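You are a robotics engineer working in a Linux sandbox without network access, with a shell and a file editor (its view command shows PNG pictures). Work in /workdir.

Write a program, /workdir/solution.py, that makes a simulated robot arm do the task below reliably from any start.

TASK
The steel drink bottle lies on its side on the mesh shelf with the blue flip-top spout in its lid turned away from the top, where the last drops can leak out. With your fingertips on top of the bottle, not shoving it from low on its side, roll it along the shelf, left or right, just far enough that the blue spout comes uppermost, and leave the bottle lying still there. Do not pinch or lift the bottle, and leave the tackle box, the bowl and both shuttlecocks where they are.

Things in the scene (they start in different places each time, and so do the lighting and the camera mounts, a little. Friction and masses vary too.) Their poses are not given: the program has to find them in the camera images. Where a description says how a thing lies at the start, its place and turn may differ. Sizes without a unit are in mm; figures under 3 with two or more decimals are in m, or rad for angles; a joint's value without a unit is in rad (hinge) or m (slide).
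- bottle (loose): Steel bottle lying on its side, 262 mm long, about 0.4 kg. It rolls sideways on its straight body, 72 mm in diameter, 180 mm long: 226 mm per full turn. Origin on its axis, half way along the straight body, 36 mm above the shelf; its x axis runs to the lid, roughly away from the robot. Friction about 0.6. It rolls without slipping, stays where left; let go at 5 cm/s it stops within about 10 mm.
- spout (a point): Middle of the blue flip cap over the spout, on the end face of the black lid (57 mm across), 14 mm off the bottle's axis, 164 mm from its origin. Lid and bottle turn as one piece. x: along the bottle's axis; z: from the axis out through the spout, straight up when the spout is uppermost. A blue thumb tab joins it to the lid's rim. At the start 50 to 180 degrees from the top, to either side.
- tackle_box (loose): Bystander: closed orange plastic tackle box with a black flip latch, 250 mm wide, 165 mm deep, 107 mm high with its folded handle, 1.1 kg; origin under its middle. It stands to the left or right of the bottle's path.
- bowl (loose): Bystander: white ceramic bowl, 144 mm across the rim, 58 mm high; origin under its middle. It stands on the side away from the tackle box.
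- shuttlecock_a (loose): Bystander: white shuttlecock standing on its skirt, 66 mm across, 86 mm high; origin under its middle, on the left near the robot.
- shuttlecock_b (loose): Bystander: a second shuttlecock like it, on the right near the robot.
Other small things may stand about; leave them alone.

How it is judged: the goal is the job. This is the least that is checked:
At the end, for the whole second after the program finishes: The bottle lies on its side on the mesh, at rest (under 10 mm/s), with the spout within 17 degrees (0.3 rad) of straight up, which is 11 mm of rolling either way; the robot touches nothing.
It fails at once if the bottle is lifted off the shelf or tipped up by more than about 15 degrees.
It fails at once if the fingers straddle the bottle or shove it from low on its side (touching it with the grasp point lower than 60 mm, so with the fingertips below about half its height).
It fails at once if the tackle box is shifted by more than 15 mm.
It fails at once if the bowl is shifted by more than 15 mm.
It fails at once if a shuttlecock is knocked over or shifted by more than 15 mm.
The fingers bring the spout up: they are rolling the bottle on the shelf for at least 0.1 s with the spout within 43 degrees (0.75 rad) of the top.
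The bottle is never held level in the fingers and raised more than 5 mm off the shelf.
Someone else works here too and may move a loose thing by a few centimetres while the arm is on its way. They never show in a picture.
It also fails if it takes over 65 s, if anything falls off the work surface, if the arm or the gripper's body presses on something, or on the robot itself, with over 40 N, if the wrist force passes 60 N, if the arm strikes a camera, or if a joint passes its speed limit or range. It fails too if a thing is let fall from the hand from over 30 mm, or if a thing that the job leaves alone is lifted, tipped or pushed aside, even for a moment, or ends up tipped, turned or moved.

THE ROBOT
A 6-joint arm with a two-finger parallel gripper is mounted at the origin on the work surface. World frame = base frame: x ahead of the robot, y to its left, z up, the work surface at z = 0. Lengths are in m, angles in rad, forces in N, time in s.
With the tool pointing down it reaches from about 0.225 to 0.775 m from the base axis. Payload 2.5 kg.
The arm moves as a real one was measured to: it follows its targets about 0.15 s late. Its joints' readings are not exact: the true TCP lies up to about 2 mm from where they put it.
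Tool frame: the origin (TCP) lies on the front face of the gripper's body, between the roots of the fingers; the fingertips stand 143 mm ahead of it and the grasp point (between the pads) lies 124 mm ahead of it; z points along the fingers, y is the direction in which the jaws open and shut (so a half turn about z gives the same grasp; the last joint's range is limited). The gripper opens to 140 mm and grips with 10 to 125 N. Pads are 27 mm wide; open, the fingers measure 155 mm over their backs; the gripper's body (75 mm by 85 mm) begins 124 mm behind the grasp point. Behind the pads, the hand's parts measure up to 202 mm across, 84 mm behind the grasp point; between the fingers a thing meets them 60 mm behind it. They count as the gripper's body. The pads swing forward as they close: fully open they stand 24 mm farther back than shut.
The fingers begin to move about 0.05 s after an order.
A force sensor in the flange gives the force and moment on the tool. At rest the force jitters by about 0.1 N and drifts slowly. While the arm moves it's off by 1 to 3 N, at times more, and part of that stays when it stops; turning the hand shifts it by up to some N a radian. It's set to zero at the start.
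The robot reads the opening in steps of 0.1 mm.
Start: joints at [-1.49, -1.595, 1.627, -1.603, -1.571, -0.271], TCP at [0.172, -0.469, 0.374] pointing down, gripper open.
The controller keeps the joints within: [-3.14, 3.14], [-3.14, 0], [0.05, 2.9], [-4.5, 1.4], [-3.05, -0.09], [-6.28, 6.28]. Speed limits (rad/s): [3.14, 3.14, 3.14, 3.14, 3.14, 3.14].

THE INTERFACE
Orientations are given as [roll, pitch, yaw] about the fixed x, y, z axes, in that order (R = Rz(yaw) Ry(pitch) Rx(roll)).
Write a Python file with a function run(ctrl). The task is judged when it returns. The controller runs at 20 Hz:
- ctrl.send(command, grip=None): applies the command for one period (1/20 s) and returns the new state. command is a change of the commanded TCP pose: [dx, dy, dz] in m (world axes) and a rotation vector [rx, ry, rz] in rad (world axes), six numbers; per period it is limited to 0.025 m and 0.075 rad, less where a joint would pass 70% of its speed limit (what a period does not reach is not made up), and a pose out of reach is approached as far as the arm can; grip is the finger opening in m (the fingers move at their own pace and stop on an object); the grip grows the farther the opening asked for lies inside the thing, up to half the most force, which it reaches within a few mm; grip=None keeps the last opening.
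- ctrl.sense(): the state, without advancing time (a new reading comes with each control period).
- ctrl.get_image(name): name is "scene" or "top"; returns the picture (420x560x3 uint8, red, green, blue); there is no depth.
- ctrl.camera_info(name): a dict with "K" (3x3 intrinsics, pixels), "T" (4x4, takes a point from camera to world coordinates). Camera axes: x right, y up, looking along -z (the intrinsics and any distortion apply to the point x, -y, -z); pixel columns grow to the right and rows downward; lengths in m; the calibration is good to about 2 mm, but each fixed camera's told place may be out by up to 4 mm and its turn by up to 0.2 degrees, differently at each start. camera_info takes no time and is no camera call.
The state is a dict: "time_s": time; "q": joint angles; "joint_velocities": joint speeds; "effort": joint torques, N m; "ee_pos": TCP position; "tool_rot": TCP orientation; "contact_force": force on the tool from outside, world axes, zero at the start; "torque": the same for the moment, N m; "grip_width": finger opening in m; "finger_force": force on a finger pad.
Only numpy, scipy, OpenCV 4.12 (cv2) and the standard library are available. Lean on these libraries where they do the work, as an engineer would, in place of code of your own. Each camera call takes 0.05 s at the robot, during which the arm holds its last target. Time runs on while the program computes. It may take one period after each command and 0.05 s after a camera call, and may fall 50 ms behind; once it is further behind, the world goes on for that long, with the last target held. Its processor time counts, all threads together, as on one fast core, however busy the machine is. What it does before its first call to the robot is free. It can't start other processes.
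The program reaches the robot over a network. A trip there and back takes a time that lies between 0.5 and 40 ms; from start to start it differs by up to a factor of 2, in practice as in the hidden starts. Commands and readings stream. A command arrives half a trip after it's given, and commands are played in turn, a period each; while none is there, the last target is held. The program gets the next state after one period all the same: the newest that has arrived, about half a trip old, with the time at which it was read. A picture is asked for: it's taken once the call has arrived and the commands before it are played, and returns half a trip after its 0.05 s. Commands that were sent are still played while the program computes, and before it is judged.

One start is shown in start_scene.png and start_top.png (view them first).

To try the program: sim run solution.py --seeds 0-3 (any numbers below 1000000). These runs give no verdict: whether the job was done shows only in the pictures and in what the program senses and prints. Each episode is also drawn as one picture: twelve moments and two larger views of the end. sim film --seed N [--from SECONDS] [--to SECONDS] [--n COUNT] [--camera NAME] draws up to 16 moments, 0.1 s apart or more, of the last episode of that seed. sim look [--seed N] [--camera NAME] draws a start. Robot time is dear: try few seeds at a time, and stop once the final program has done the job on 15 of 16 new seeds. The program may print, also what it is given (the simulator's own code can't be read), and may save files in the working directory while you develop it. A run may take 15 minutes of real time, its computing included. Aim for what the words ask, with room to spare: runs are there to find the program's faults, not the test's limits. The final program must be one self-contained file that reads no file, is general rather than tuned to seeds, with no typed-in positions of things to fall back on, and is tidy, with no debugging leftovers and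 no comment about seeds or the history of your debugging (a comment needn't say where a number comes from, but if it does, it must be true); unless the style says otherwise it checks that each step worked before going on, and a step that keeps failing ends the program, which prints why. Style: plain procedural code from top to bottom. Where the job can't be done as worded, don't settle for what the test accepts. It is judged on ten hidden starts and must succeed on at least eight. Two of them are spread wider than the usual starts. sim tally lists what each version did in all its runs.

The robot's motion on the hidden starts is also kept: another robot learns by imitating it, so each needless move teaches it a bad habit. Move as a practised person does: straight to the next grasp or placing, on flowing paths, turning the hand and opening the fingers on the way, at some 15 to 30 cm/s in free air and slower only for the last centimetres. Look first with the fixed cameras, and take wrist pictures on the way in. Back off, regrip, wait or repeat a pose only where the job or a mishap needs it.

View /workdir/start_scene.png

View /workdir/start_top.png

```bash
cd /workdir; ls -la; sim --help; nproc; python3 -c "import cv2,scipy;print(cv2.__version__,scipy.__version__)"
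```

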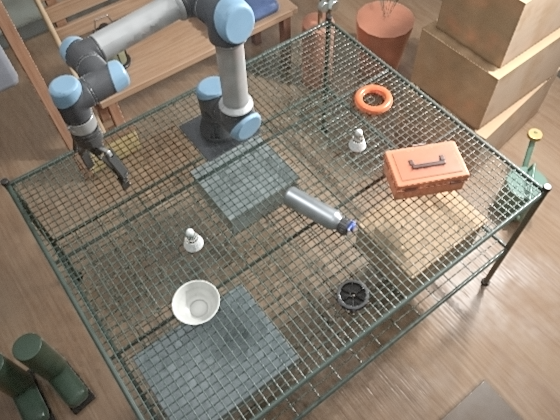

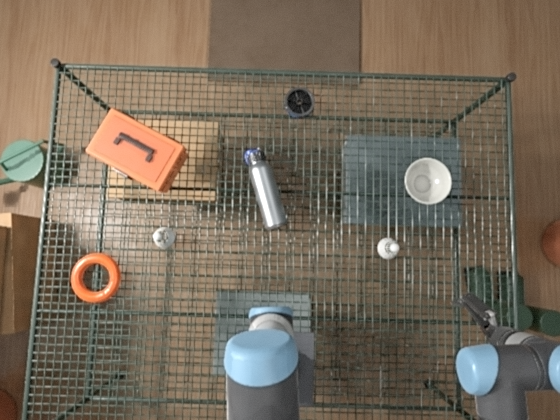

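```text
total 824
drwxr-xr-x  3 agent agent   4096 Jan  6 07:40 .
drwxr-xr-x 23 root  root    4096 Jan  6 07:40 ..
drwxr-xr-x  2 agent agent   4096 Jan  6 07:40 pics
-rw-r--r--  1 agent agent 448678 Jan  1  1970 start_scene.png
-rw-r--r--  1 agent agent 376833 Jan  1  1970 start_top.png
usage: sim [-h] {run,look,film,tally} ...

positional arguments:
  {run,look,film,tally}

options:
  -h, --help            show this help message and exit
4
4.12.0 1.16.1
```

```bash
cd /workdir; sim run --help; sim look --help; sim film --help; ls pics
cat > probe.py <<'E'
import numpy as np, cv2, pickle, time
def run(ctrl):
    s=ctrl.sense(); print(s)
    d={}
    for n in ("scene","top"):
        d[n]=(ctrl.camera_info(n),[ctrl.get_image(n) for _ in range(2)])
        print(d[n][0])
    pickle.dump(d,open(f"data/p_{time.time_ns()}.pkl","wb"))
E
mkdir -p data; sim run probe.py --seeds 0-1; ls data
```

```text
usage: sim run [-h] [--seeds SEEDS] [--film] program

positional arguments:
  program

options:
  -h, --help     show this help message and exit
  --seeds SEEDS
  --film
usage: sim look [-h] [--seed SEED] [--camera CAMERA]

options:
  -h, --help       show this help message and exit
  --seed SEED
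  --camera CAMERA
usage: sim film [-h] [--seed SEED] [--from START] [--to STOP] [--n N]
                [--camera CAMERA]

options:
  -h, --help       show this help message and exit
  --seed SEED
  --from START
  --to STOP
  --n N
  --camera CAMERA
seed 0: ran (1.54 s)
  peaks (forces smoothed over 0.04 s; joint_speed as a share of its limit): {'wrist_N': 0.02, 'joint_speed': 0.0}
  printed:
    {'time_s': 0.0, 'q': array([-1.490304, -1.5945  ,  1.6272  , -1.6035  , -1.5708  , -0.271308]), 'joint_velocities': array([ 7.76286009e-05, -3.91971606e-04, -1.41435544e-03,  1.75839810e-04,
           -1.24650026e-03,  1.97011103e-04]), 'effort': array([ 1.19565198e-02, -2.26737058e+01, -2.37068091e+01, -2.65426341e+00,
            2.79713535e-03,  6.08715360e-03]), 'ee_pos': array([ 0.17229816, -0.4693841 ,  0.37429886]), 'tool_rot': array([ 3.14158813e+00, -2.55445470e-06, -1.21899600e+00]), 'contact_force': array([0., 0., 0.]), 'torque': array([-7.40559219e-05, -1.04199048e-03,  6.30310878e-04]), 'finger_force': 0.0, 'grip_width': 0.140012}
    {'K': array([[531.88932718,   0.        , 295.1933151 ],
           [  0.        , 531.88932718, 204.09896098],
           [  0.        ,   0.        ,   1.        ]]), 'T': array([[ 0.61037572, -0.66162853,  0.43553321,  1.25479019],
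           [ 0.79211008,  0.50860364, -0.33746699, -0.59920414],
           [ 0.00176401,  0.5509719 ,  0.83452193,  1.54035769],
           [ 0.        ,  0.        ,  0.        ,  1.        ]])}
    {'K': array([[397.81642374,   0.        , 279.4957772 ],
           [  0.        , 397.81642374, 213.73372812],
           [  0.        ,   0.        ,   1.        ]]), 'T': array([[-0.00590066,  0.98957022, -0.14393039,  0.31745001],
           [-0.99998096, -0.00557933,  0.00263607, -0.01107286],
           [ 0.00180554,  0.14394321,  0.9895843 ,  1.25198321],
           [ 0.        ,  0.        ,  0.        ,  1.        ]])}
seed 1: ran (1.54 s)
  peaks (forces smoothed over 0.04 s; joint_speed as a share of its limit): {'wrist_N': 0.02, 'joint_speed': 0.0}
  printed:
    {'time_s': 0.0, 'q': array([-1.490304, -1.5945  ,  1.6272  , -1.6035  , -1.5708  , -0.271296]), 'joint_velocities': array([-3.82993478e-04, -6.72651653e-05, -1.31611270e-03,  4.25341217e-04,
            3.52672023e-05,  7.78210386e-04]), 'effort': array([ 1.52209935e-02, -2.26934460e+01, -2.36993584e+01, -2.65202781e+00,
            1.94321668e-02,  1.40842214e-02]), 'ee_pos': array([ 0.17229816, -0.4693841 ,  0.37429886]), 'tool_rot': array([ 3.14158813e+00, -2.55450898e-06, -1.21900800e+00]), 'contact_force': array([0., 0., 0.]), 'torque': array([0.01207726, 0.00805104, 0.00455085]), 'finger_force': 0.0, 'grip_width': 0.140012}
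    {'K': array([[531.88932718,   0.        , 295.1933151 ],
           [  0.        , 531.88932718, 204.09896098],
           [  0.        ,   0.        ,   1.        ]]), 'T': array([[ 0.6248337 , -0.6452788 ,  0.43954307,  1.25671838],
           [ 0.78073584,  0.512168  , -0.35796018, -0.6212021 ],
           [ 0.00586422,  0.56683261,  0.82381211,  1.50389854],
           [ 0.        ,  0.        ,  0.        ,  1.        ]])}
    {'K': array([[397.81642374,   0.        , 279.4957772 ],
           [  0.        , 397.81642374, 213.73372812],
           [  0.        ,   0.        ,   1.        ]]), 'T': array([[-2.00352989e-02,  9.88172784e-01, -1.52030047e-01,
             3.02417539e-01],
           [-9.99795505e-01, -2.02197143e-02,  3.33028913e-04,
            -1.25527689e-03],
           [-2.74491401e-03,  1.52005630e-01,  9.88375816e-01,
             1.27463060e+00],
           [ 0.00000000e+00,  0.00000000e+00,  0.00000000e+00,
             1.00000000e+00]])}
2 run
p_1799221292894098379.pkl
p_1799221292898968837.pkl
```

```bash
cd /workdir; rm data/*
cat > probe.py <<'E'
import numpy as np, cv2, pickle, time,os
def run(ctrl):
    d={}
    for n in ("scene","top"):
        d[n]=(ctrl.camera_info(n),[ctrl.get_image(n) for _ in range(2)])
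    k="%.5f"%d["top"][0]["T"][0,3]
    print(k)
    pickle.dump(d,open(f"data/p_{k}.pkl","wb"))
E
sim run probe.py --seeds 0-19 | grep -E "seed|^    0" | paste - - | awk '{print $2,$NF}' | tr -d : | while read s k; do mv data/p_$k.pkl data/s$s.pkl; done; ls data pics
cat > v.py <<'E'
import pickle,cv2,numpy as np
for n in("scene","top"):
    ims=[pickle.load(open(f"data/s{i}.pkl","rb"))[n][1][0] for i in range(12)]
    cv2.imwrite(f"o_{n}.png",np.vstack([np.hstack(ims[r*3:r*3+3]) for r in range(4)])[...,::-1])
E
python3 v.py
```

View /workdir/o_scene.png

View /workdir/o_top.png

```text
data:
s0.pkl
s1.pkl
s10.pkl
s11.pkl
s12.pkl
s13.pkl
s14.pkl
s15.pkl
s16.pkl
s17.pkl
s18.pkl
s19.pkl
s2.pkl
s3.pkl
s4.pkl
s5.pkl
s6.pkl
s7.pkl
s8.pkl
s9.pkl

pics:
```

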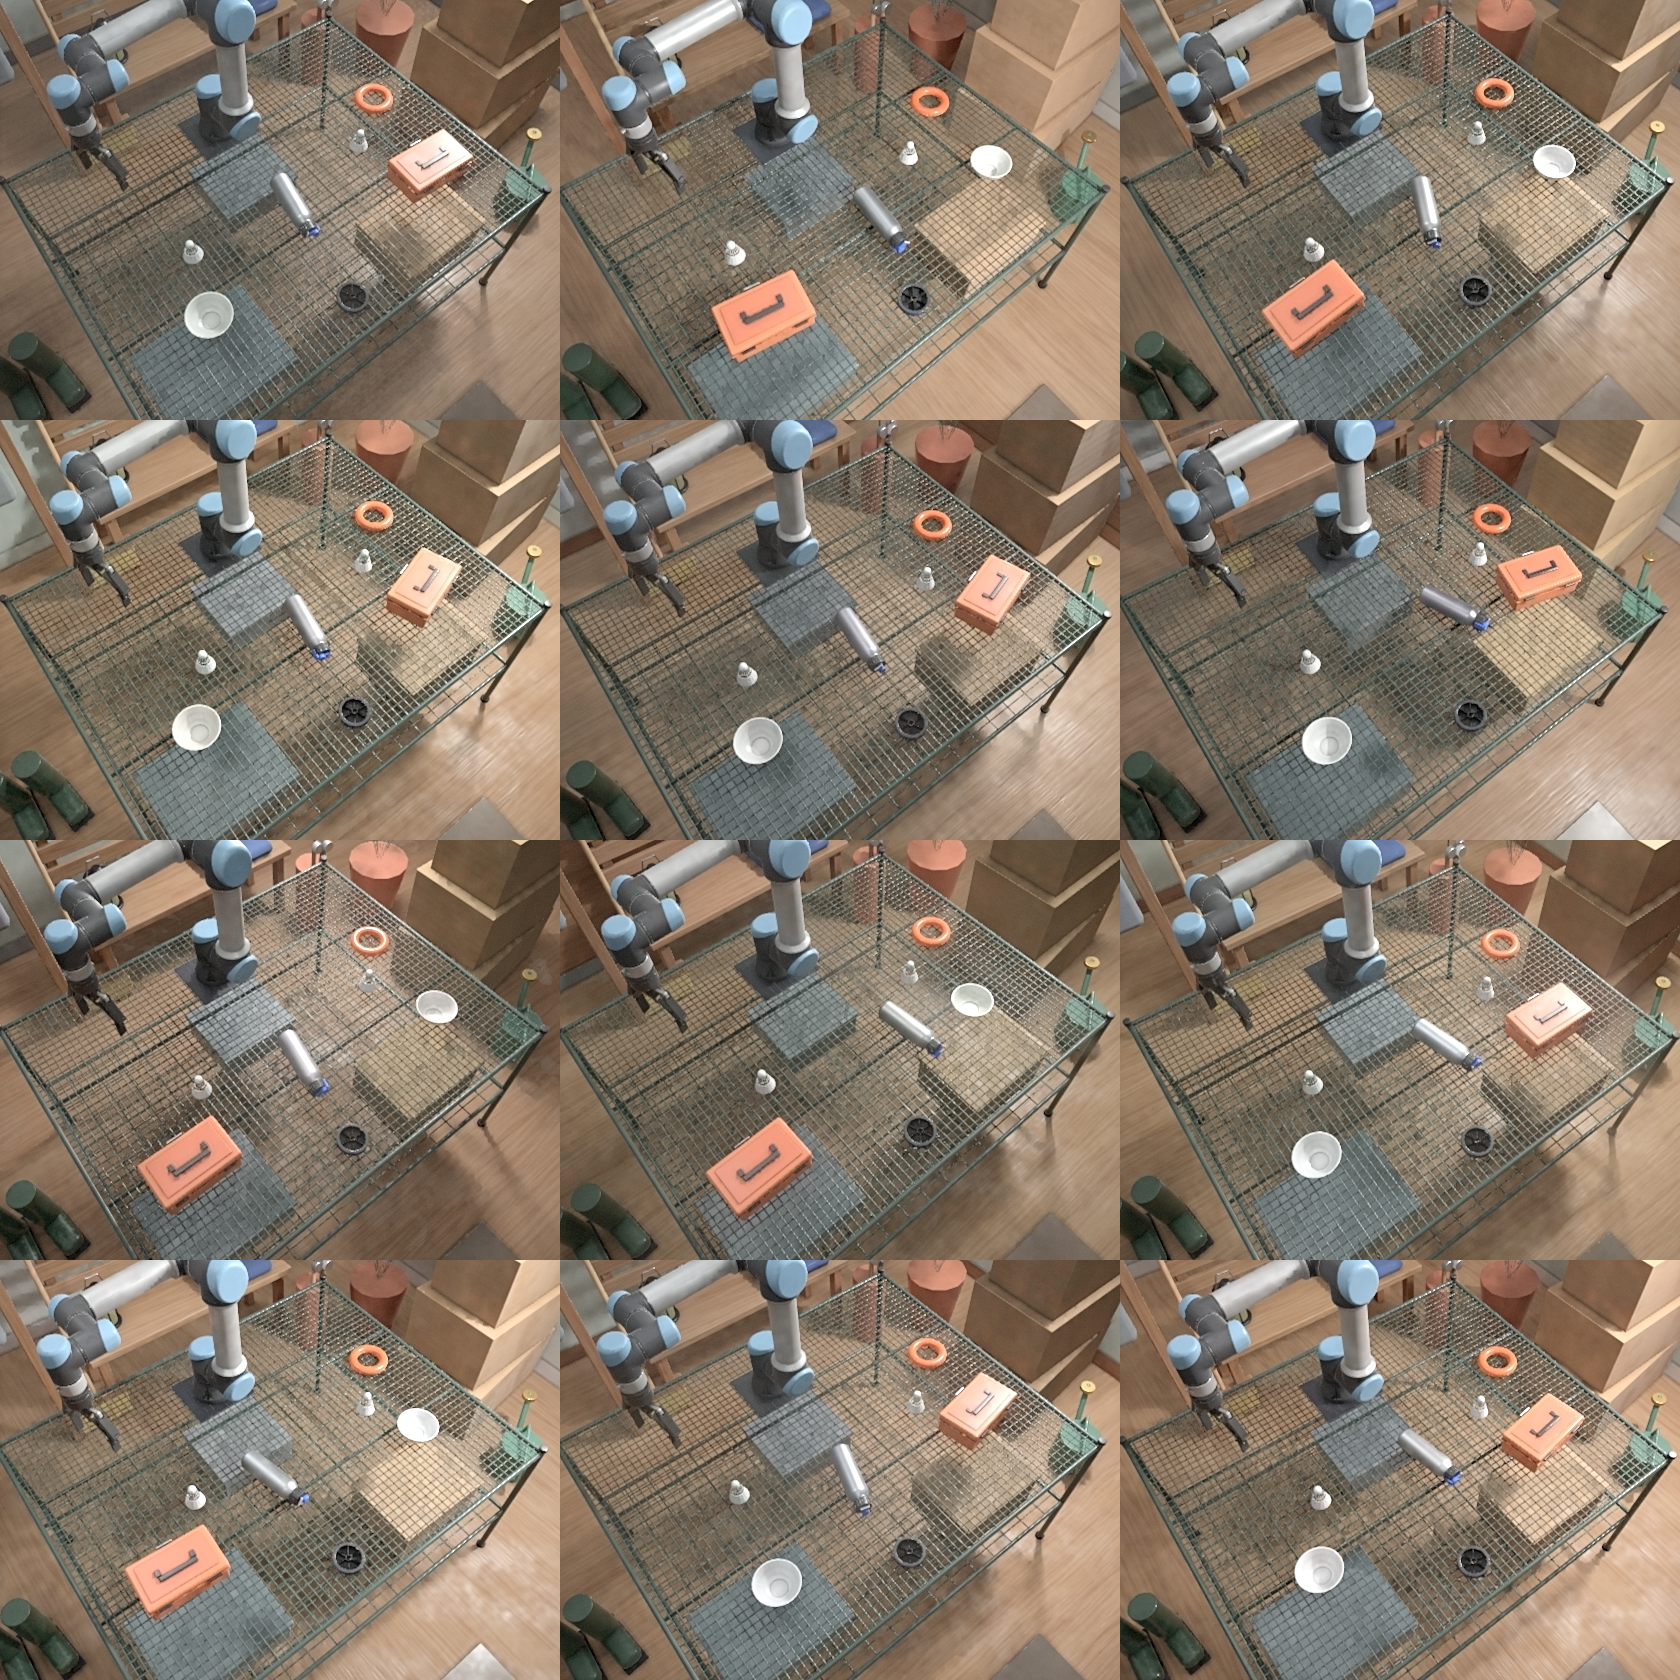

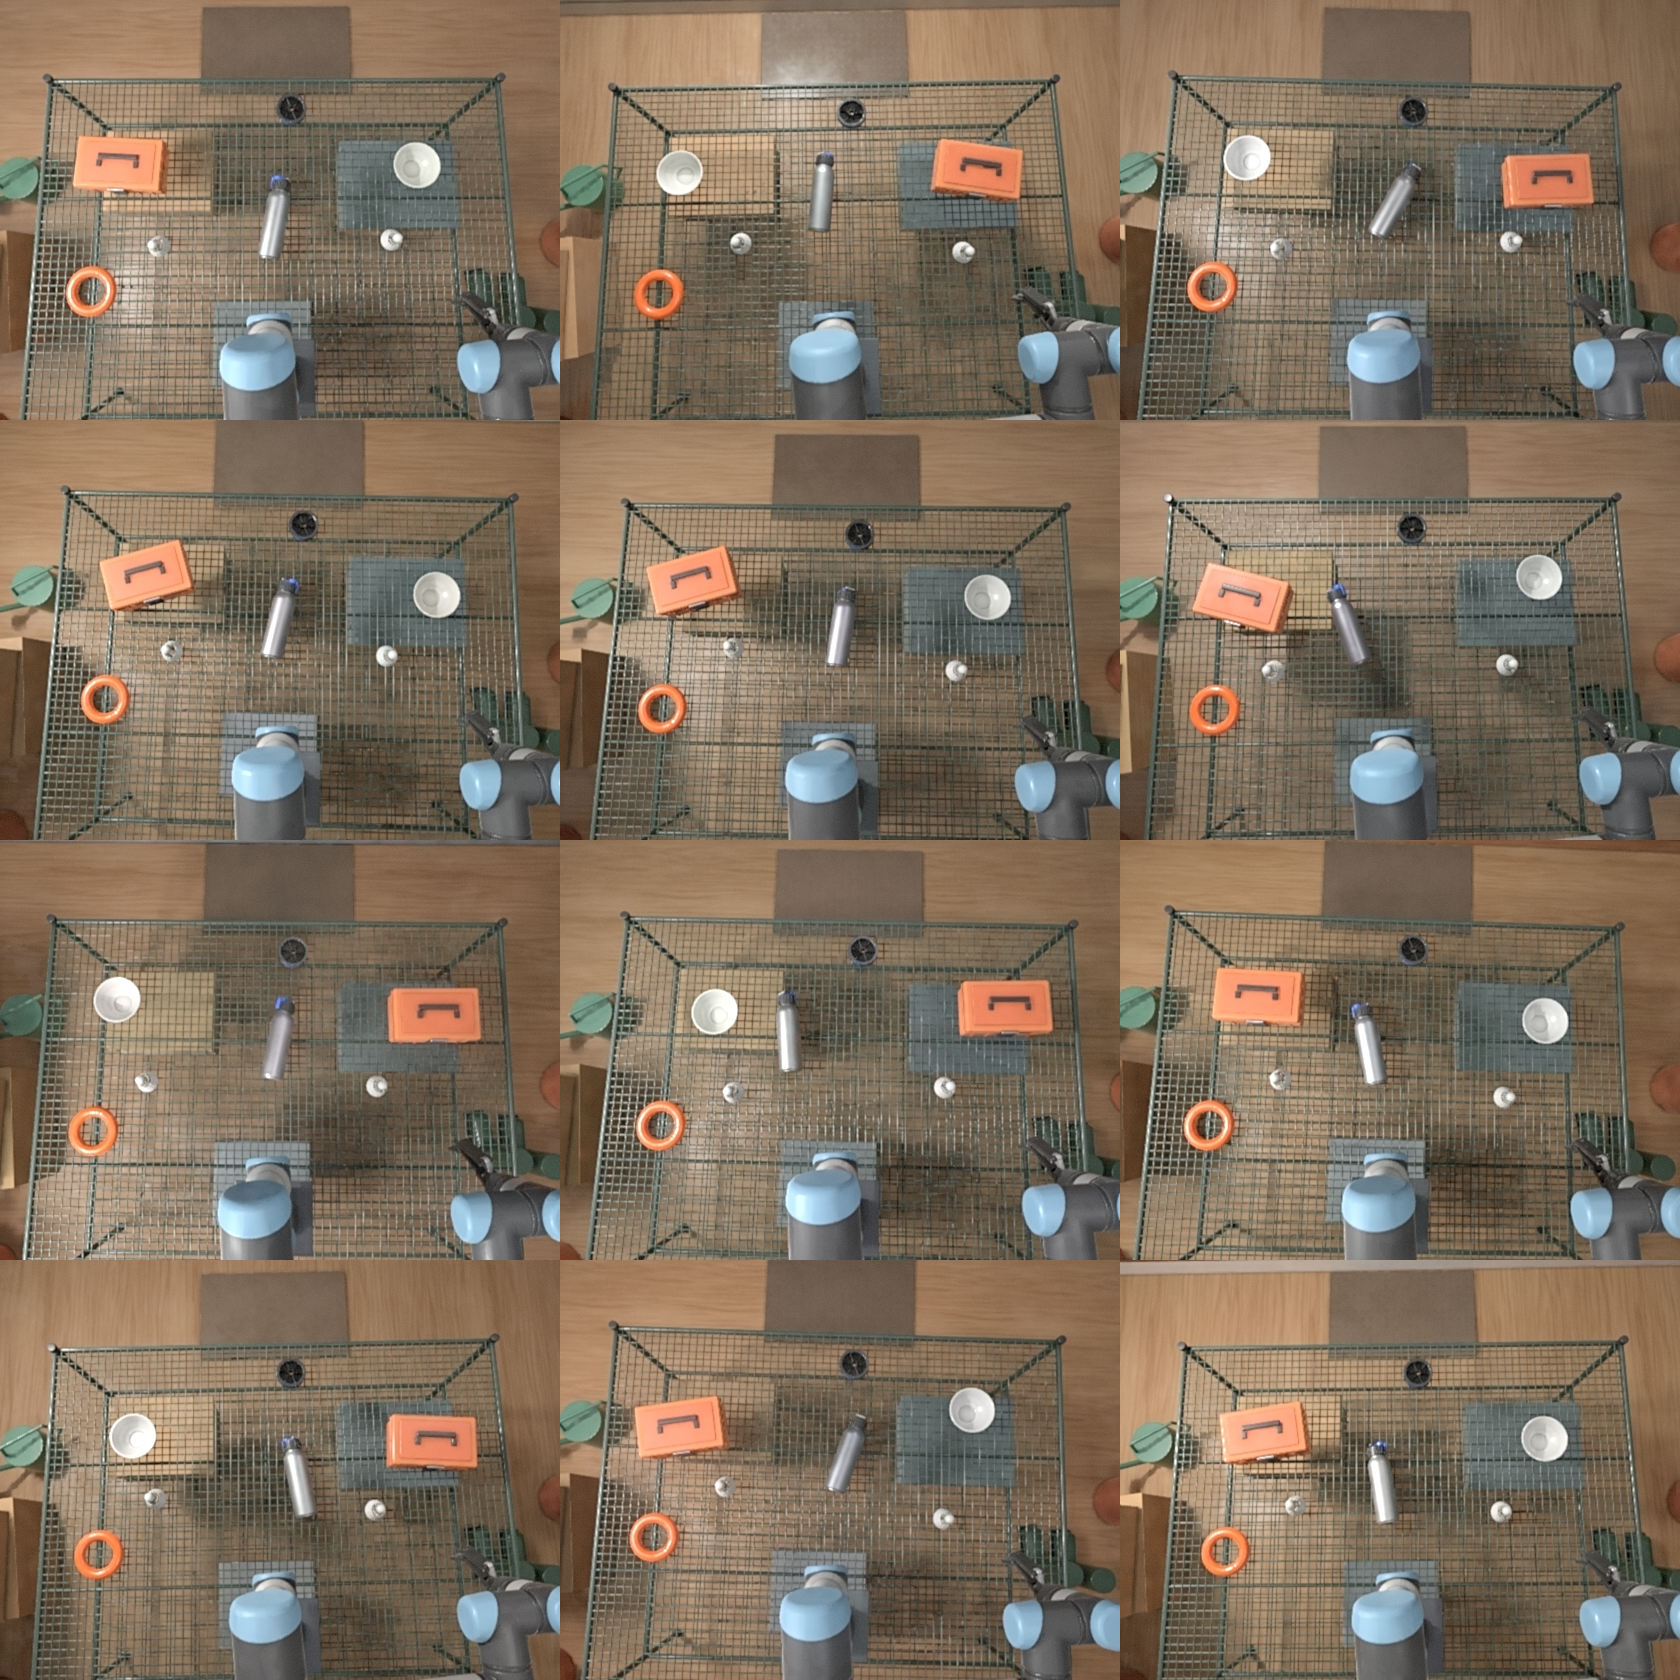

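```bash
cd /workdir; cat > v.py <<'E'
import pickle,cv2,numpy as np
def proj(c,P):
    T=c["T"];p=(np.atleast_2d(P)-T[:3,3])@T[:3,:3]*[1,-1,-1];u=p@c["K"].T;return u[:,:2]/u[:,2:]
def back(c,u,z):
    T=c["T"];d=T[:3,:3]@(np.linalg.inv(c["K"])@[u[0],u[1],1]*[1,-1,-1]);return T[:3,3]+d*(z-T[2,3])/d[2]
A=[];B=[]
for i in range(20):
    d=pickle.load(open(f"data/s{i}.pkl","rb"))
    im=d["scene"][1][0].astype(float)
    b=im[...,2]-np.maximum(im[...,0],im[...,1]);b[:150]=0;b[:,:250]=0
    b=cv2.GaussianBlur(b,(0,0),1.5);v,u=np.unravel_index(b.argmax(),b.shape)
    P=back(d["scene"][0],(u,v),.036);print(i,P.round(3),b.max(), np.std(im-d["scene"][1][1]))
    t=[]
    for n in("scene","top"):
        u,v=proj(d[n][0],P)[0].round().astype(int)
        t.append(cv2.resize(d[n][1][0][v-17:v+15,u-17:u+15],None,fx=7,fy=7,interpolation=cv2.INTER_CUBIC))
    A.append(np.hstack(t))
cv2.imwrite("z.png",np.vstack([np.hstack(A[r*4:r*4+4]) for r in range(5)])[...,::-1])
E
python3 v.py; sim look --seed 0 --camera foo; sim look --seed 0
```

View /workdir/z.png

```text
0 [ 0.593 -0.004  0.036] 49.22505150813083 2.195634777063221
1 [0.693 0.027 0.036] 71.96206936479385 1.994233329598973
2 [ 0.65  -0.048  0.036] 43.99910043296288 2.107325114553911
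3 [ 0.635 -0.023  0.036] 59.28314093612197 2.0136233681545135
4 [ 0.643 -0.009  0.036] 29.52259247373264 2.1510739598086914
5 [0.624 0.184 0.036] 65.67354729412149 2.13364685728223
6 [ 0.663 -0.016  0.036] 51.080818782125284 2.21770058296598
7 [0.679 0.175 0.036] 34.521780374034854 2.2063084116669125
8 [0.64  0.117 0.036] 45.25597175884603 2.0872687889948165
9 [ 0.605 -0.03   0.036] 60.40857017374066 1.9354751546714442
10 [ 0.663 -0.076  0.036] 27.585127003778783 2.0529655754243663
11 [0.583 0.072 0.036] 63.79478250098928 1.9944464027652309
12 [ 0.6   -0.035  0.036] 66.92886840262975 2.1287771930578767
13 [0.637 0.074 0.036] 70.01602089179947 2.121592115172241
14 [0.62  0.094 0.036] 39.32288268314133 1.9793781401281603
15 [0.626 0.038 0.036] 57.57164868403473 2.035748321907867
16 [0.587 0.049 0.036] 50.01899389548317 2.0861145649367474
17 [ 0.673 -0.194  0.036] 38.778198205600724 2.270408526825495
18 [0.644 0.054 0.036] 62.532380742266675 2.144545590587365
19 [0.655 0.15  0.036] 42.57621807459031 2.203198439929814
picture: /workdir/pics/look_2.png
refused: cameras: scene, top
```

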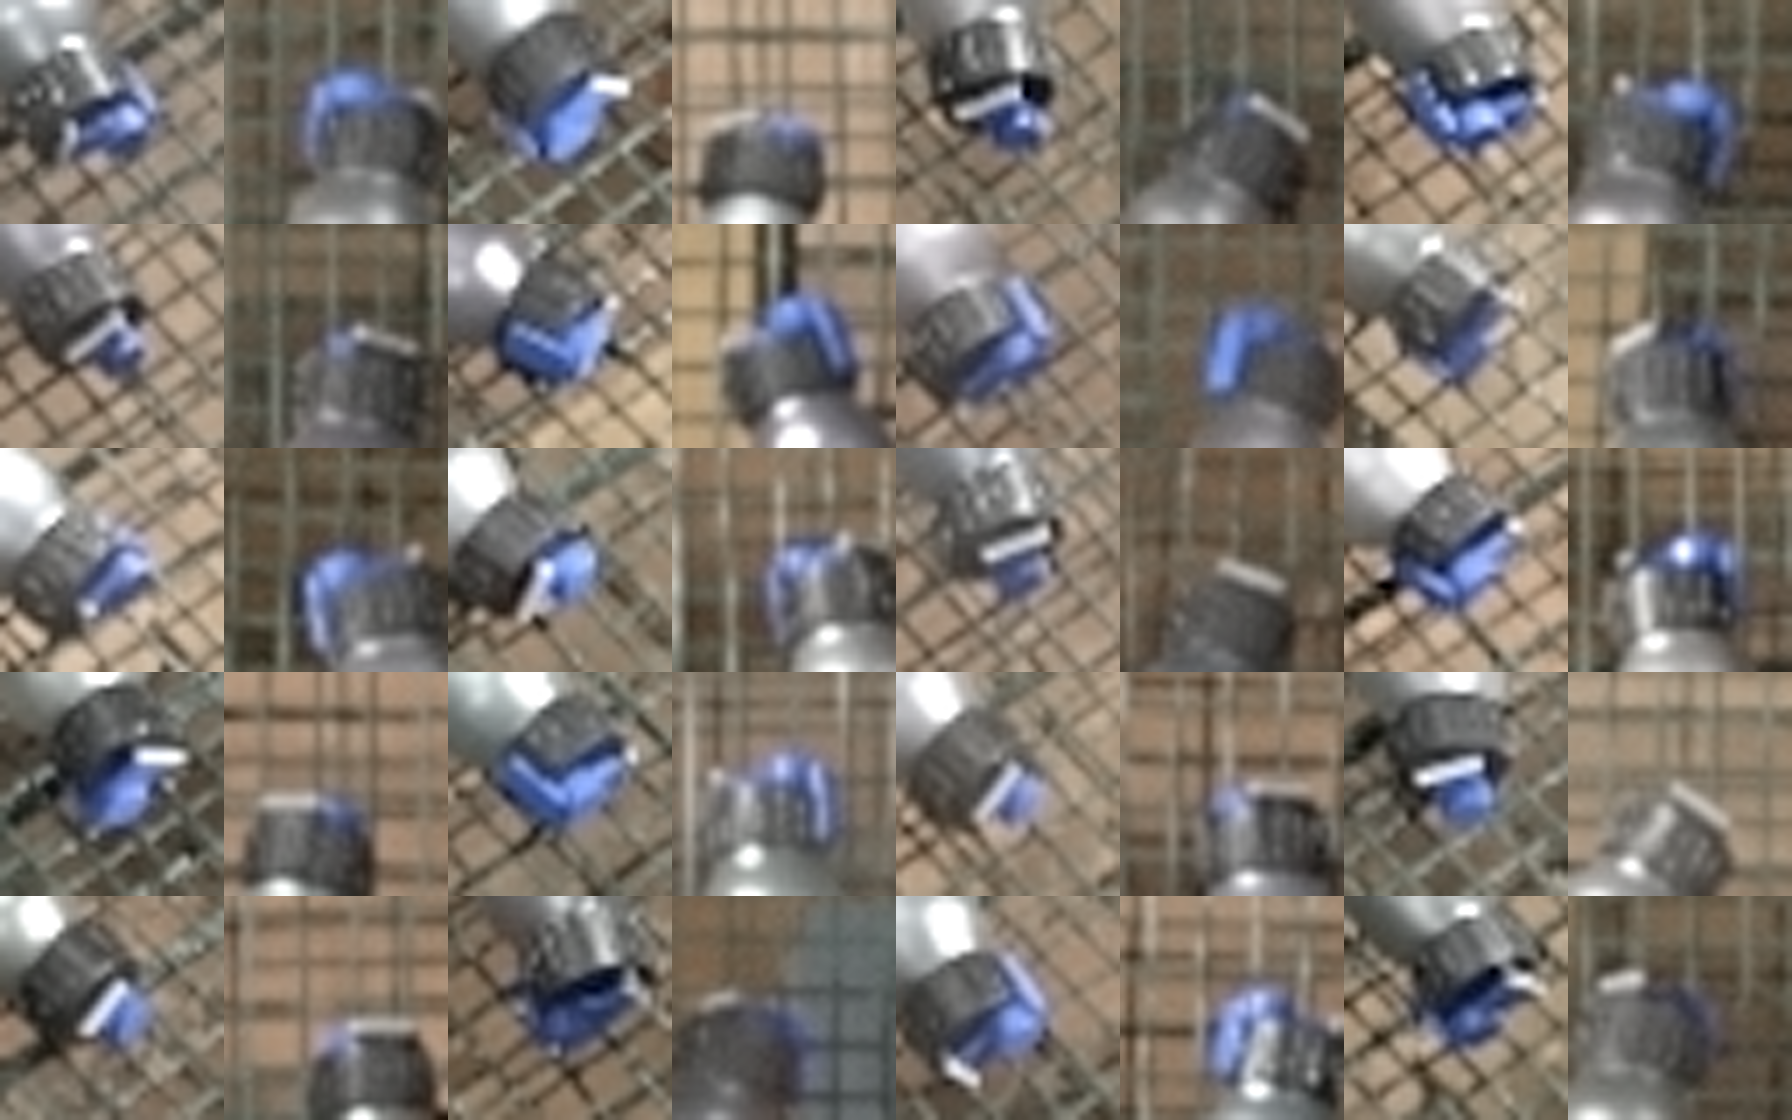

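```bash
cd /workdir; cat > com.py <<'E'
import pickle,cv2,numpy as np
def proj(c,P):
    T=c["T"];p=(np.atleast_2d(P)-T[:3,3])@T[:3,:3]*[1,-1,-1];u=p@c["K"].T;return u[:,:2]/u[:,2:]
def back(c,u,z):
    T=c["T"];d=T[:3,:3]@(np.linalg.inv(c["K"])@[u[0],u[1],1]*[1,-1,-1]);return T[:3,3]+d*(z-T[2,3])/d[2]
D=[pickle.load(open(f"data/s{i}.pkl","rb")) for i in range(20)]
E
cat > v.py <<'E'
from com import *
A=[]
for i in [0,1,3,5,6,10,13,17]:
    d=D[i]
    im=d["scene"][1][0].astype(float)
    b=im[...,2]-np.maximum(im[...,0],im[...,1]);b[:150]=0;b[:,:250]=0
    b=cv2.GaussianBlur(b,(0,0),1.5);v,u=np.unravel_index(b.argmax(),b.shape)
    P=back(d["scene"][0],(u,v),.036);P[0]-=.11
    t=[]
    for n in("scene","top"):
        u,v=proj(d[n][0],P)[0].round().astype(int)
        t.append(cv2.resize(d[n][1][0][v-50:v+50,u-45:u+45],None,fx=5,fy=5,interpolation=cv2.INTER_CUBIC))
    A.append(np.hstack(t))
cv2.imwrite("z.png",np.vstack([np.hstack(A[r*2:r*2+2]) for r in range(4)])[...,::-1])
E
python3 v.py
```

View /workdir/z.png

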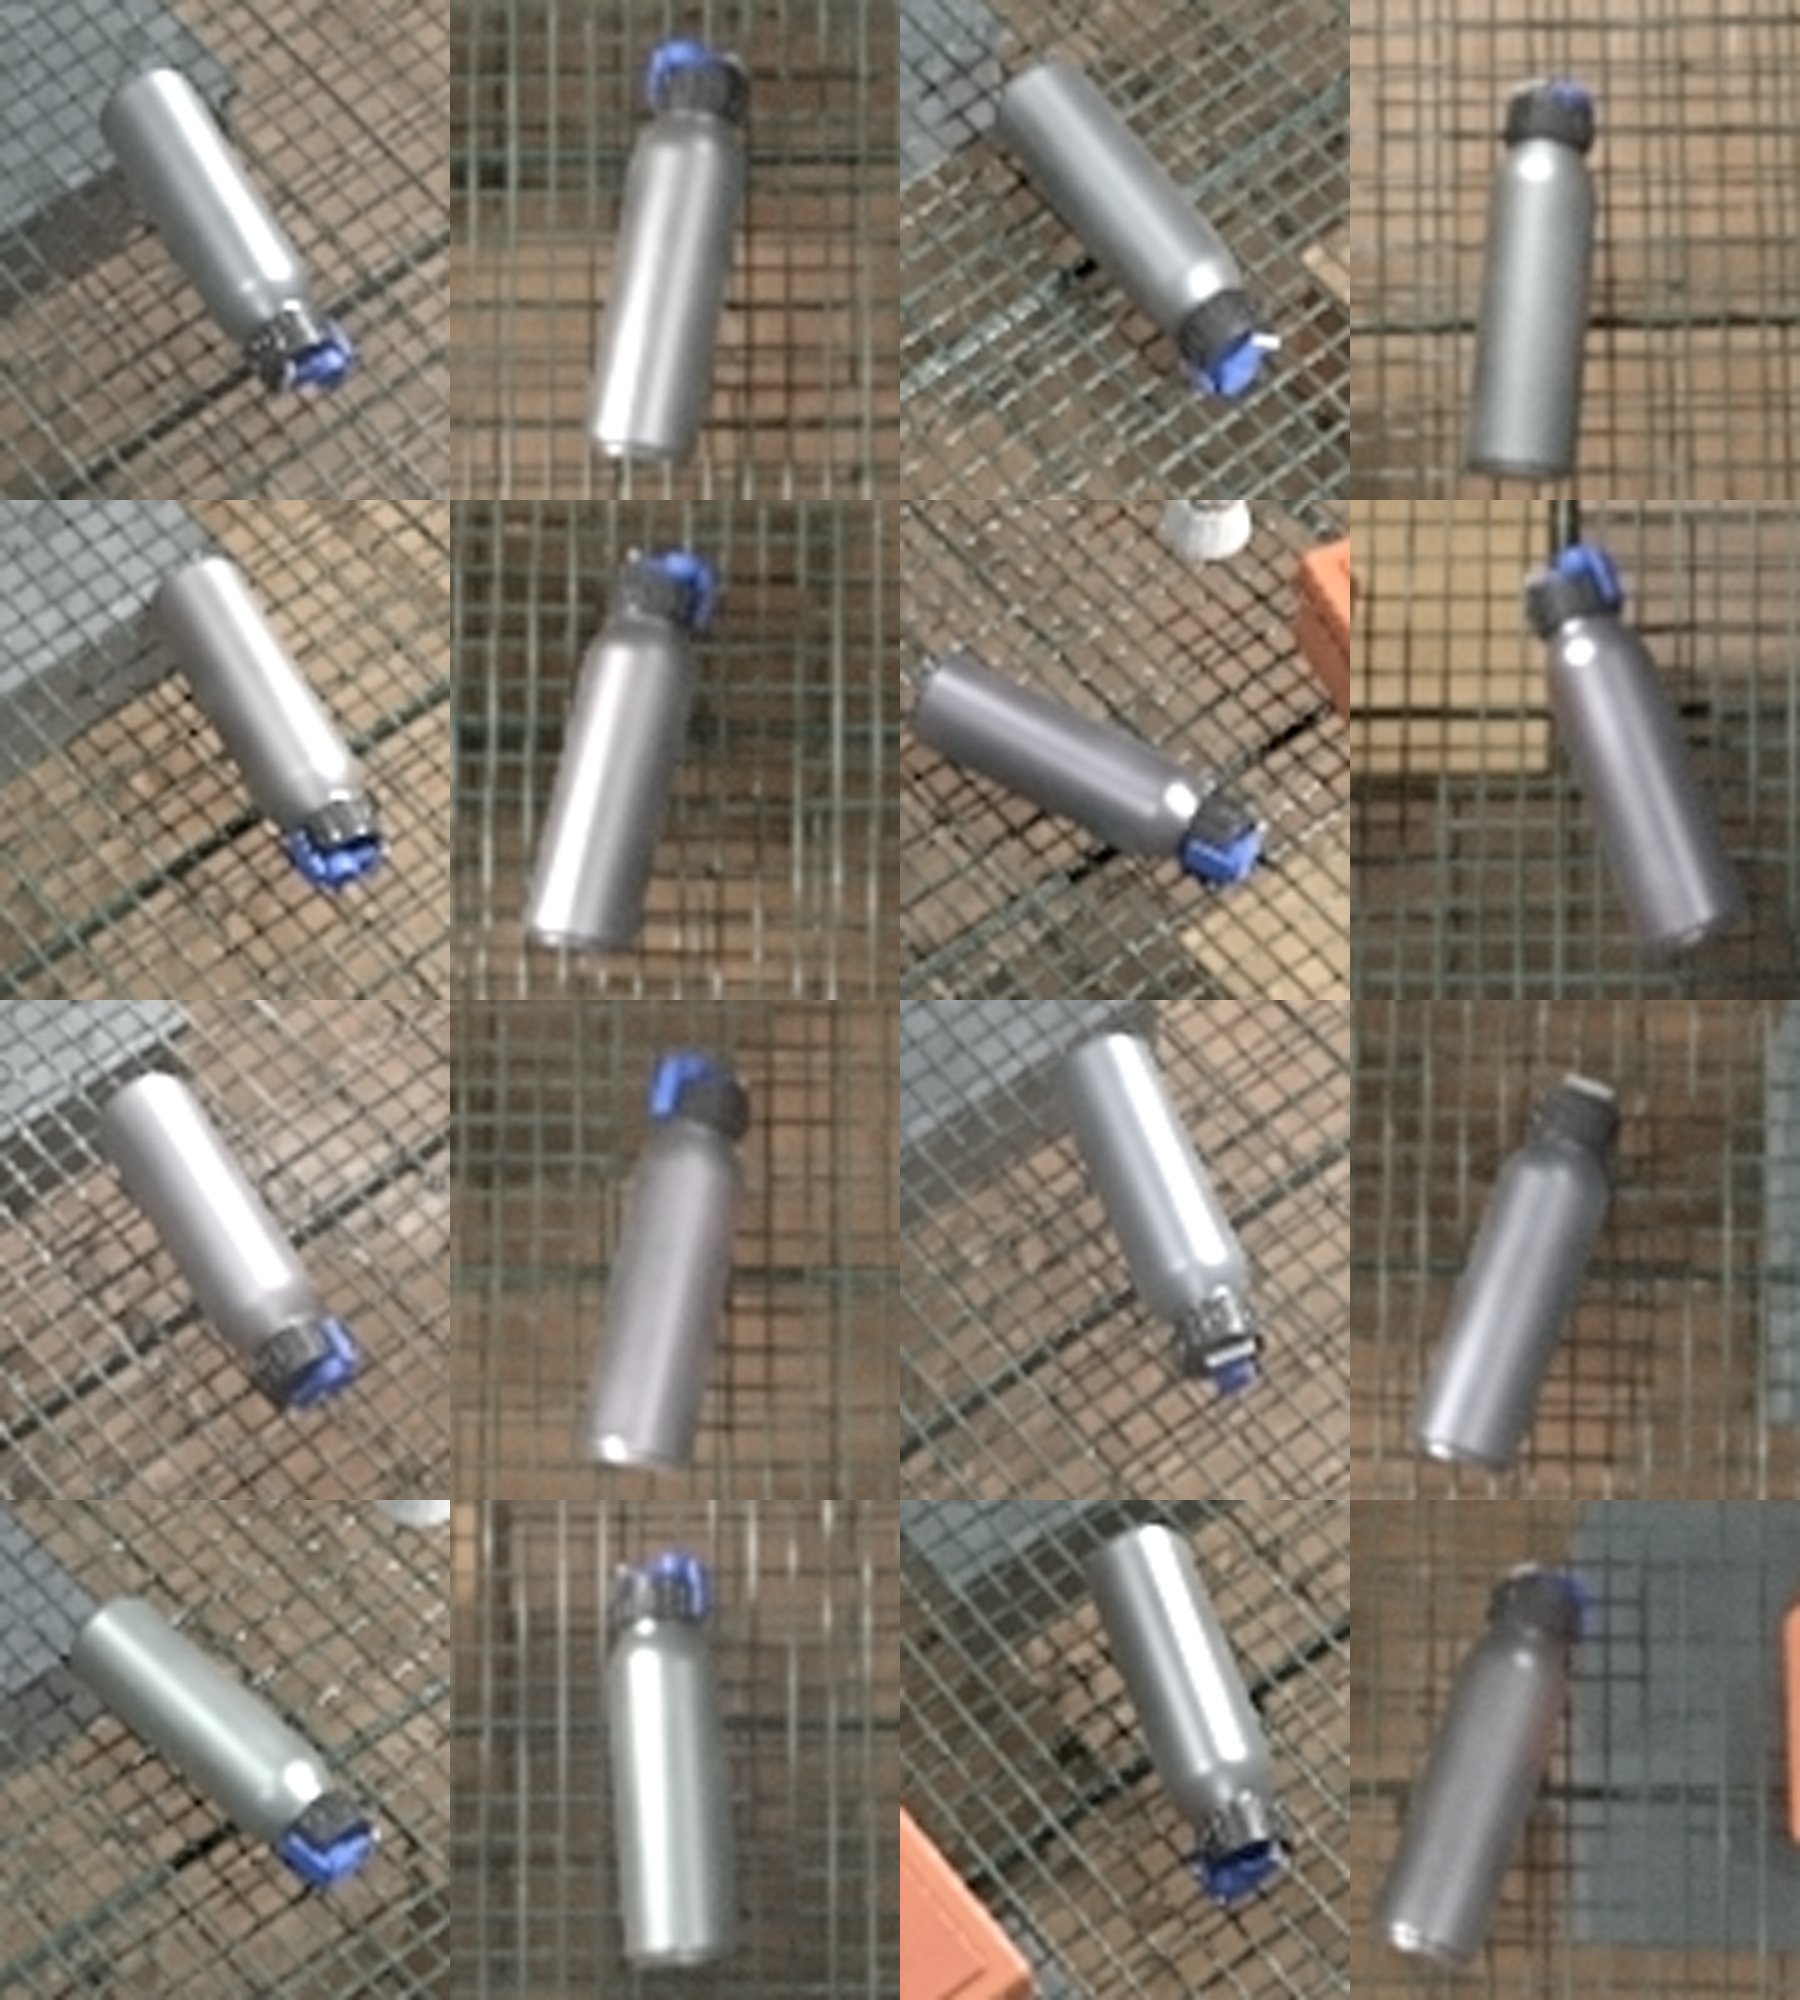

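```bash
cd /workdir; cat > vis.py <<'E'
import numpy as np, cv2
from scipy.optimize import least_squares
from scipy.spatial.transform import Rotation
from com import proj,back,D
R=.036
G0=dict(x0=-92,xs=88,xm=108,rm=31,xn=124,rn=22,l0=126,l1=156,cr=12,c1=172,sz0=-24,sz1=28,sw=9,s1=164,t0=128,t1=166,tz=33,tw=7,hx=160,hz=-23,hw=16,hr=3)
ang=np.linspace(0,2*np.pi,24,endpoint=False)
def ring(x,r,z=0): return np.c_[np.full(24,x),r*np.cos(ang),z+r*np.sin(ang)]
def box(x,y,z): return np.array([(a,b,c) for a in x for b in y for c in z],float)
def parts(g):
    P=[np.r_[ring(g['x0'],36),ring(g['xs'],36),ring(g['xm'],g['rm']),ring(g['xn'],g['rn'])],
       np.r_[ring(g['l0'],28.5),ring(g['l1'],28.5)],
       box((g['t0'],g['t1']),(-g['tw'],g['tw']),(28,g['tz'])),
       box((g['hx']-g['hr'],g['hx']+g['hr']),(-g['hw'],g['hw']),(g['hz']-g['hr'],g['hz']+g['hr'])),
       box((g['l1'],g['s1']),(-g['sw'],g['sw']),(g['sz0'],g['sz1'])),
       np.r_[ring(g['l1'],g['cr'],14),ring(g['c1'],g['cr'],14)]]
    return [p/1000 for p in P]
LAB=[1,2,3,4,3,3]
SS=4
def frame(p):
    cy,sy,cr,sr=np.cos(p[2]),np.sin(p[2]),np.cos(p[3]),np.sin(p[3])
    return np.array([[cy,-sy*cr,sy*sr],[sy,cy*cr,-cy*sr],[0,sr,cr]]),np.array([p[0],p[1],R])
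def render(c,p,roi,P):
    Rm,o=frame(p); eye=(c['T'][:3,3]-o)@Rm
    face=[4,5,3] if eye[2]<0 else [3,4,5]
    order=[0,1]+face if eye[0]>.156 else face+[1,0]
    order=order+[2] if eye[2]>0 else [2]+order
    u0,v0,w,h=roi
    can=np.zeros((h*SS,w*SS,4),np.uint8)
    for k in order:
        uv=(proj(c,P[k]@Rm.T+o)-[u0,v0]+.5)*SS-.5
        col=[0]*4;col[LAB[k]-1]=255
        cv2.fillConvexPoly(can,cv2.convexHull(np.int32(uv*16)),col,cv2.LINE_8,4)
    m=cv2.resize(can,(w,h),interpolation=cv2.INTER_AREA).astype(np.float32)/255
    return cv2.GaussianBlur(m,(0,0),.8)
def feat(im):
    f=np.log(cv2.GaussianBlur(im.astype(np.float32),(0,0),.6)+25)
    return f@np.array([[-.7,-.3,1],[.8,-1,.2],[.07,.07,.07]],np.float32).T
def getroi(c,p,P):
    Rm,o=frame(p);uv=proj(c,np.vstack(P)@Rm.T+o);a=np.floor(uv.min(0)-7).astype(int);b=np.ceil(uv.max(0)+7).astype(int)
    return (*a,*(b-a))
def colours(F,m):
    m5=np.dstack([m,np.clip(1-m.sum(2),0,1)])
    C=[]
    for k,s in enumerate([2.5,4,6,4,3]):
        w=m5[...,k]**4
        n=cv2.GaussianBlur(np.dstack([F*w[...,None],w]),(0,0),s)
        mean=(F*w[...,None]).sum((0,1))/(w.sum()+1e-9)
        C.append((n[...,:3]+1e-3*mean)/(n[...,3:]+1e-3))
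    return np.stack(C,2)
def synth(m,C): return np.einsum('hwk,hwkc->hwc',m,C[:,:,:4]-C[:,:,4:])+C[:,:,4]
def coarse(d):
    c,im=d['scene'][0],d['scene'][1][0].astype(np.float32)
    b=im[...,2]-np.maximum(im[...,0],im[...,1]);b[:150]=0;b[:,:250]=0
    b=cv2.GaussianBlur(b,(0,0),1.5);v,u=np.unravel_index(b.argmax(),b.shape)
    A=back(c,(u,v),R)
    s,t=np.meshgrid(np.arange(-.23,-.07,.004),np.arange(-.06,.0601,.003))
    best=[]
    for yaw in np.radians(np.arange(-60,61,3)):
        a=np.array([np.cos(yaw),np.sin(yaw),0]);l=np.array([-a[1],a[0],0])
        W=A+s.reshape(-1,1)*a+t.reshape(-1,1)*l;e=0
        for n in d:
            uv=proj(d[n][0],W).reshape(*s.shape,2).astype(np.float32)
            g=np.log(cv2.remap(d[n][1][0][...,1].copy(),uv,None,cv2.INTER_LINEAR).astype(float)+20)
            e=e+np.abs(np.diff(g,axis=1)).mean(1)
        e=np.convolve(e,np.ones(23)/23,'valid');k=e.argmin()
        best.append((e[k],*(A-.163*a+t[k+11,0]*l)[:2],yaw))
    return np.array(min(best)[1:])
STEP=np.array([.001,.001,.008,.06])
def fit(c,im,p,P,it=5):
    p=p.copy();roi=getroi(c,p,P);u,v,w,h=roi;F=feat(im[v:v+h,u:u+w])
    for _ in range(it):
        m=render(c,p,roi,P);C=colours(F,m);r=(F-synth(m,C)).ravel()
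        J=np.stack([(synth(render(c,p+e,roi,P),C)-synth(render(c,p-e,roi,P),C)).ravel()/2 for e in np.diag(STEP)],1)
        w=1/(1+(r/.15)**2)
        p+=STEP*np.linalg.solve(J.T@(J*w[:,None])+1e-4*np.eye(4),J.T@(r*w))*1.3
    return p,np.mean(r**2)
def rollsearch(d,p,P):
    sc=np.zeros(24);sh=np.zeros((24,2))
    for n in d:
        c=d[n][0];roi=getroi(c,np.r_[p,0],P);u,v,w,h=roi;im=d[n][1][0][v:v+h,u:u+w].astype(np.float32)
        b=np.clip(((im[...,2]-np.maximum(im[...,0],im[...,1]))/(im[...,2]+25)-.08)/.25,0,1)
        for k in range(24):
            m=render(c,np.r_[p,ang[k]],roi,P)[...,2]
            sc[k]+=cv2.matchTemplate(b,m[3:-3,3:-3].copy(),cv2.TM_SQDIFF).min()
    return ang[sc.argmin()]
def overlay(d,ps,P):
    t=[]
    for n,p in zip(d,ps):
        c=d[n][0];Rm,o=frame(p);u,v=proj(c,Rm[:,0]*.14+o)[0].astype(int);roi=(u-16,v-16,32,32)
        im=d[n][1][0][v-16:v+16,u-16:u+16];m=render(c,p,roi,P)
        s=m@np.array([[170,170,170],[40,40,40],[70,100,230],[255,255,255]])+(1-m.sum(2))[...,None]*[130,105,80]
        t+=[im,np.clip(s,0,255).astype(np.uint8)]
    return cv2.resize(np.hstack(t),None,fx=5,fy=5,interpolation=cv2.INTER_CUBIC)
if __name__=="__main__":
    import time,pickle,os
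    g=pickle.load(open('g.pkl','rb')) if os.path.exists('g.pkl') else G0
    P=parts(g);A=[];out=[]
    for i,d in enumerate(D):
        t=time.time();p=coarse(d);p=np.r_[p,rollsearch(d,p,P)];t1=time.time()
        ps=[fit(d[n][0],d[n][1][0],p,P,10)[0] for n in d];out.append(ps)
        f=lambda p:np.r_[p[:2]*1000,np.degrees(p[2:])].round(1)
        print(i,f(p),f(ps[0]),f(ps[1]-ps[0]),round(t1-t,2),round(time.time()-t1,2));A.append(overlay(d,ps,P))
    A.append(A[0]*0);pickle.dump(out,open('poses.pkl','wb'))
    cv2.imwrite("z.png",np.vstack([np.hstack(A[r*3:r*3+3]) for r in range(7)])[...,::-1])
E
export OMP_NUM_THREADS=1; python3 -c "import numpy as np;np.set_printoptions(suppress=True);import runpy;runpy.run_path('vis.py',run_name='__main__')"
```

View /workdir/z.png

```text
0 [429.2   9.5 -12.  225. ] [427.9   9.9  -8.5 240.7] [  1.2  -1.6  -1.9 -34.4] 0.06 0.17
1 [532.2  56.2  -6.  165. ] [528.4  53.6  -6.6 149.6] [  6.    4.1   0.1 -44.6] 0.05 0.17
2 [502.4  20.3 -27.  180. ] [497.   23.1 -25.  179.4] [14.2 -8.9 -1.   2.9] 0.05 0.18
3 [478.8  25.1 -12.  120. ] [477.1  24.  -11.4 111.2] [13.6 -3.7 -1.1 -1.8] 0.05 0.18
4 [480.7   7.9  -9.  195. ] [475.2   7.9  -7.1 206.2] [14.6 -5.5 -1.4 21.1] 0.05 0.18
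5 [468.2 136.3  18.   60. ] [473.4 138.   19.   59.2] [ 5.3  0.7  1.3 -6. ] 0.06 0.19
6 [499.1  -3.1 -12.  285. ] [503.6  -6.5  -9.  284.8] [ 3.8  0.6  0.7 41.6] 0.06 0.19
7 [515.9 170.4   6.  195. ] [518.2 172.    3.5 192.4] [ 8.1 -2.6  2.8 31.2] 0.05 0.16
8 [483.2  68.5  12.  225. ] [483.6  64.9  14.9 243.5] [ 4.8  4.9 -0.7  9.2] 0.05 0.17
9 [446.2 -70.1   9.  210. ] [444.  -68.2  11.  231.3] [12.  -2.6 -0.3 -2. ] 0.05 0.17
10 [507.6 -25.2 -18.  195. ] [502.5 -22.3 -18.1 188.2] [ 2.1 -8.6  0.6 -9.2] 0.05 0.18
11 [420.   58.2   9.  150. ] [418.6  56.4   9.5 135.9] [ 14.    2.   -0.8 -26.1] 0.05 0.17
12 [440.8   1.9  -9.  165. ] [437.5   1.   -9.8 146.5] [-2.9  1.8  1.1 -4.4] 0.05 0.17
13 [473.4  77.6   3.  135. ] [472.9  75.5   4.5 119.5] [13.7  0.8 -1.2 -1.6] 0.05 0.17
14 [458.6  70.9   6.  195. ] [455.6  70.2   8.1 203. ] [ 5.4 -1.8 -1.6 24. ] 0.05 0.16
15 [483.7 117.3 -30.  180. ] [482.2 117.7 -29.5 199.8] [-1.1 -1.7 -0.1 -8.3] 0.05 0.17
16 [425.1  29.1   6.  195. ] [420.8  29.8   7.3 202.5] [-2.4 -1.9 -0.6  2.6] 0.05 0.16
17 [ 523.5 -126.6  -18.   150. ] [ 518.6 -125.9  -19.4  135. ] [ 5.4 -2.5 -0.7  4.7] 0.05 0.18
18 [479.1  56.   -9.  240. ] [481.9  55.9  -6.6 256. ] [ 6.1 -2.2  0.4 -3.5] 0.05 0.17
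19 [498.8 198.1 -12.  180. ] [501.9 195.1 -13.7 198.6] [ 10.6   0.    3.1 -67.9] 0.05 0.17
```

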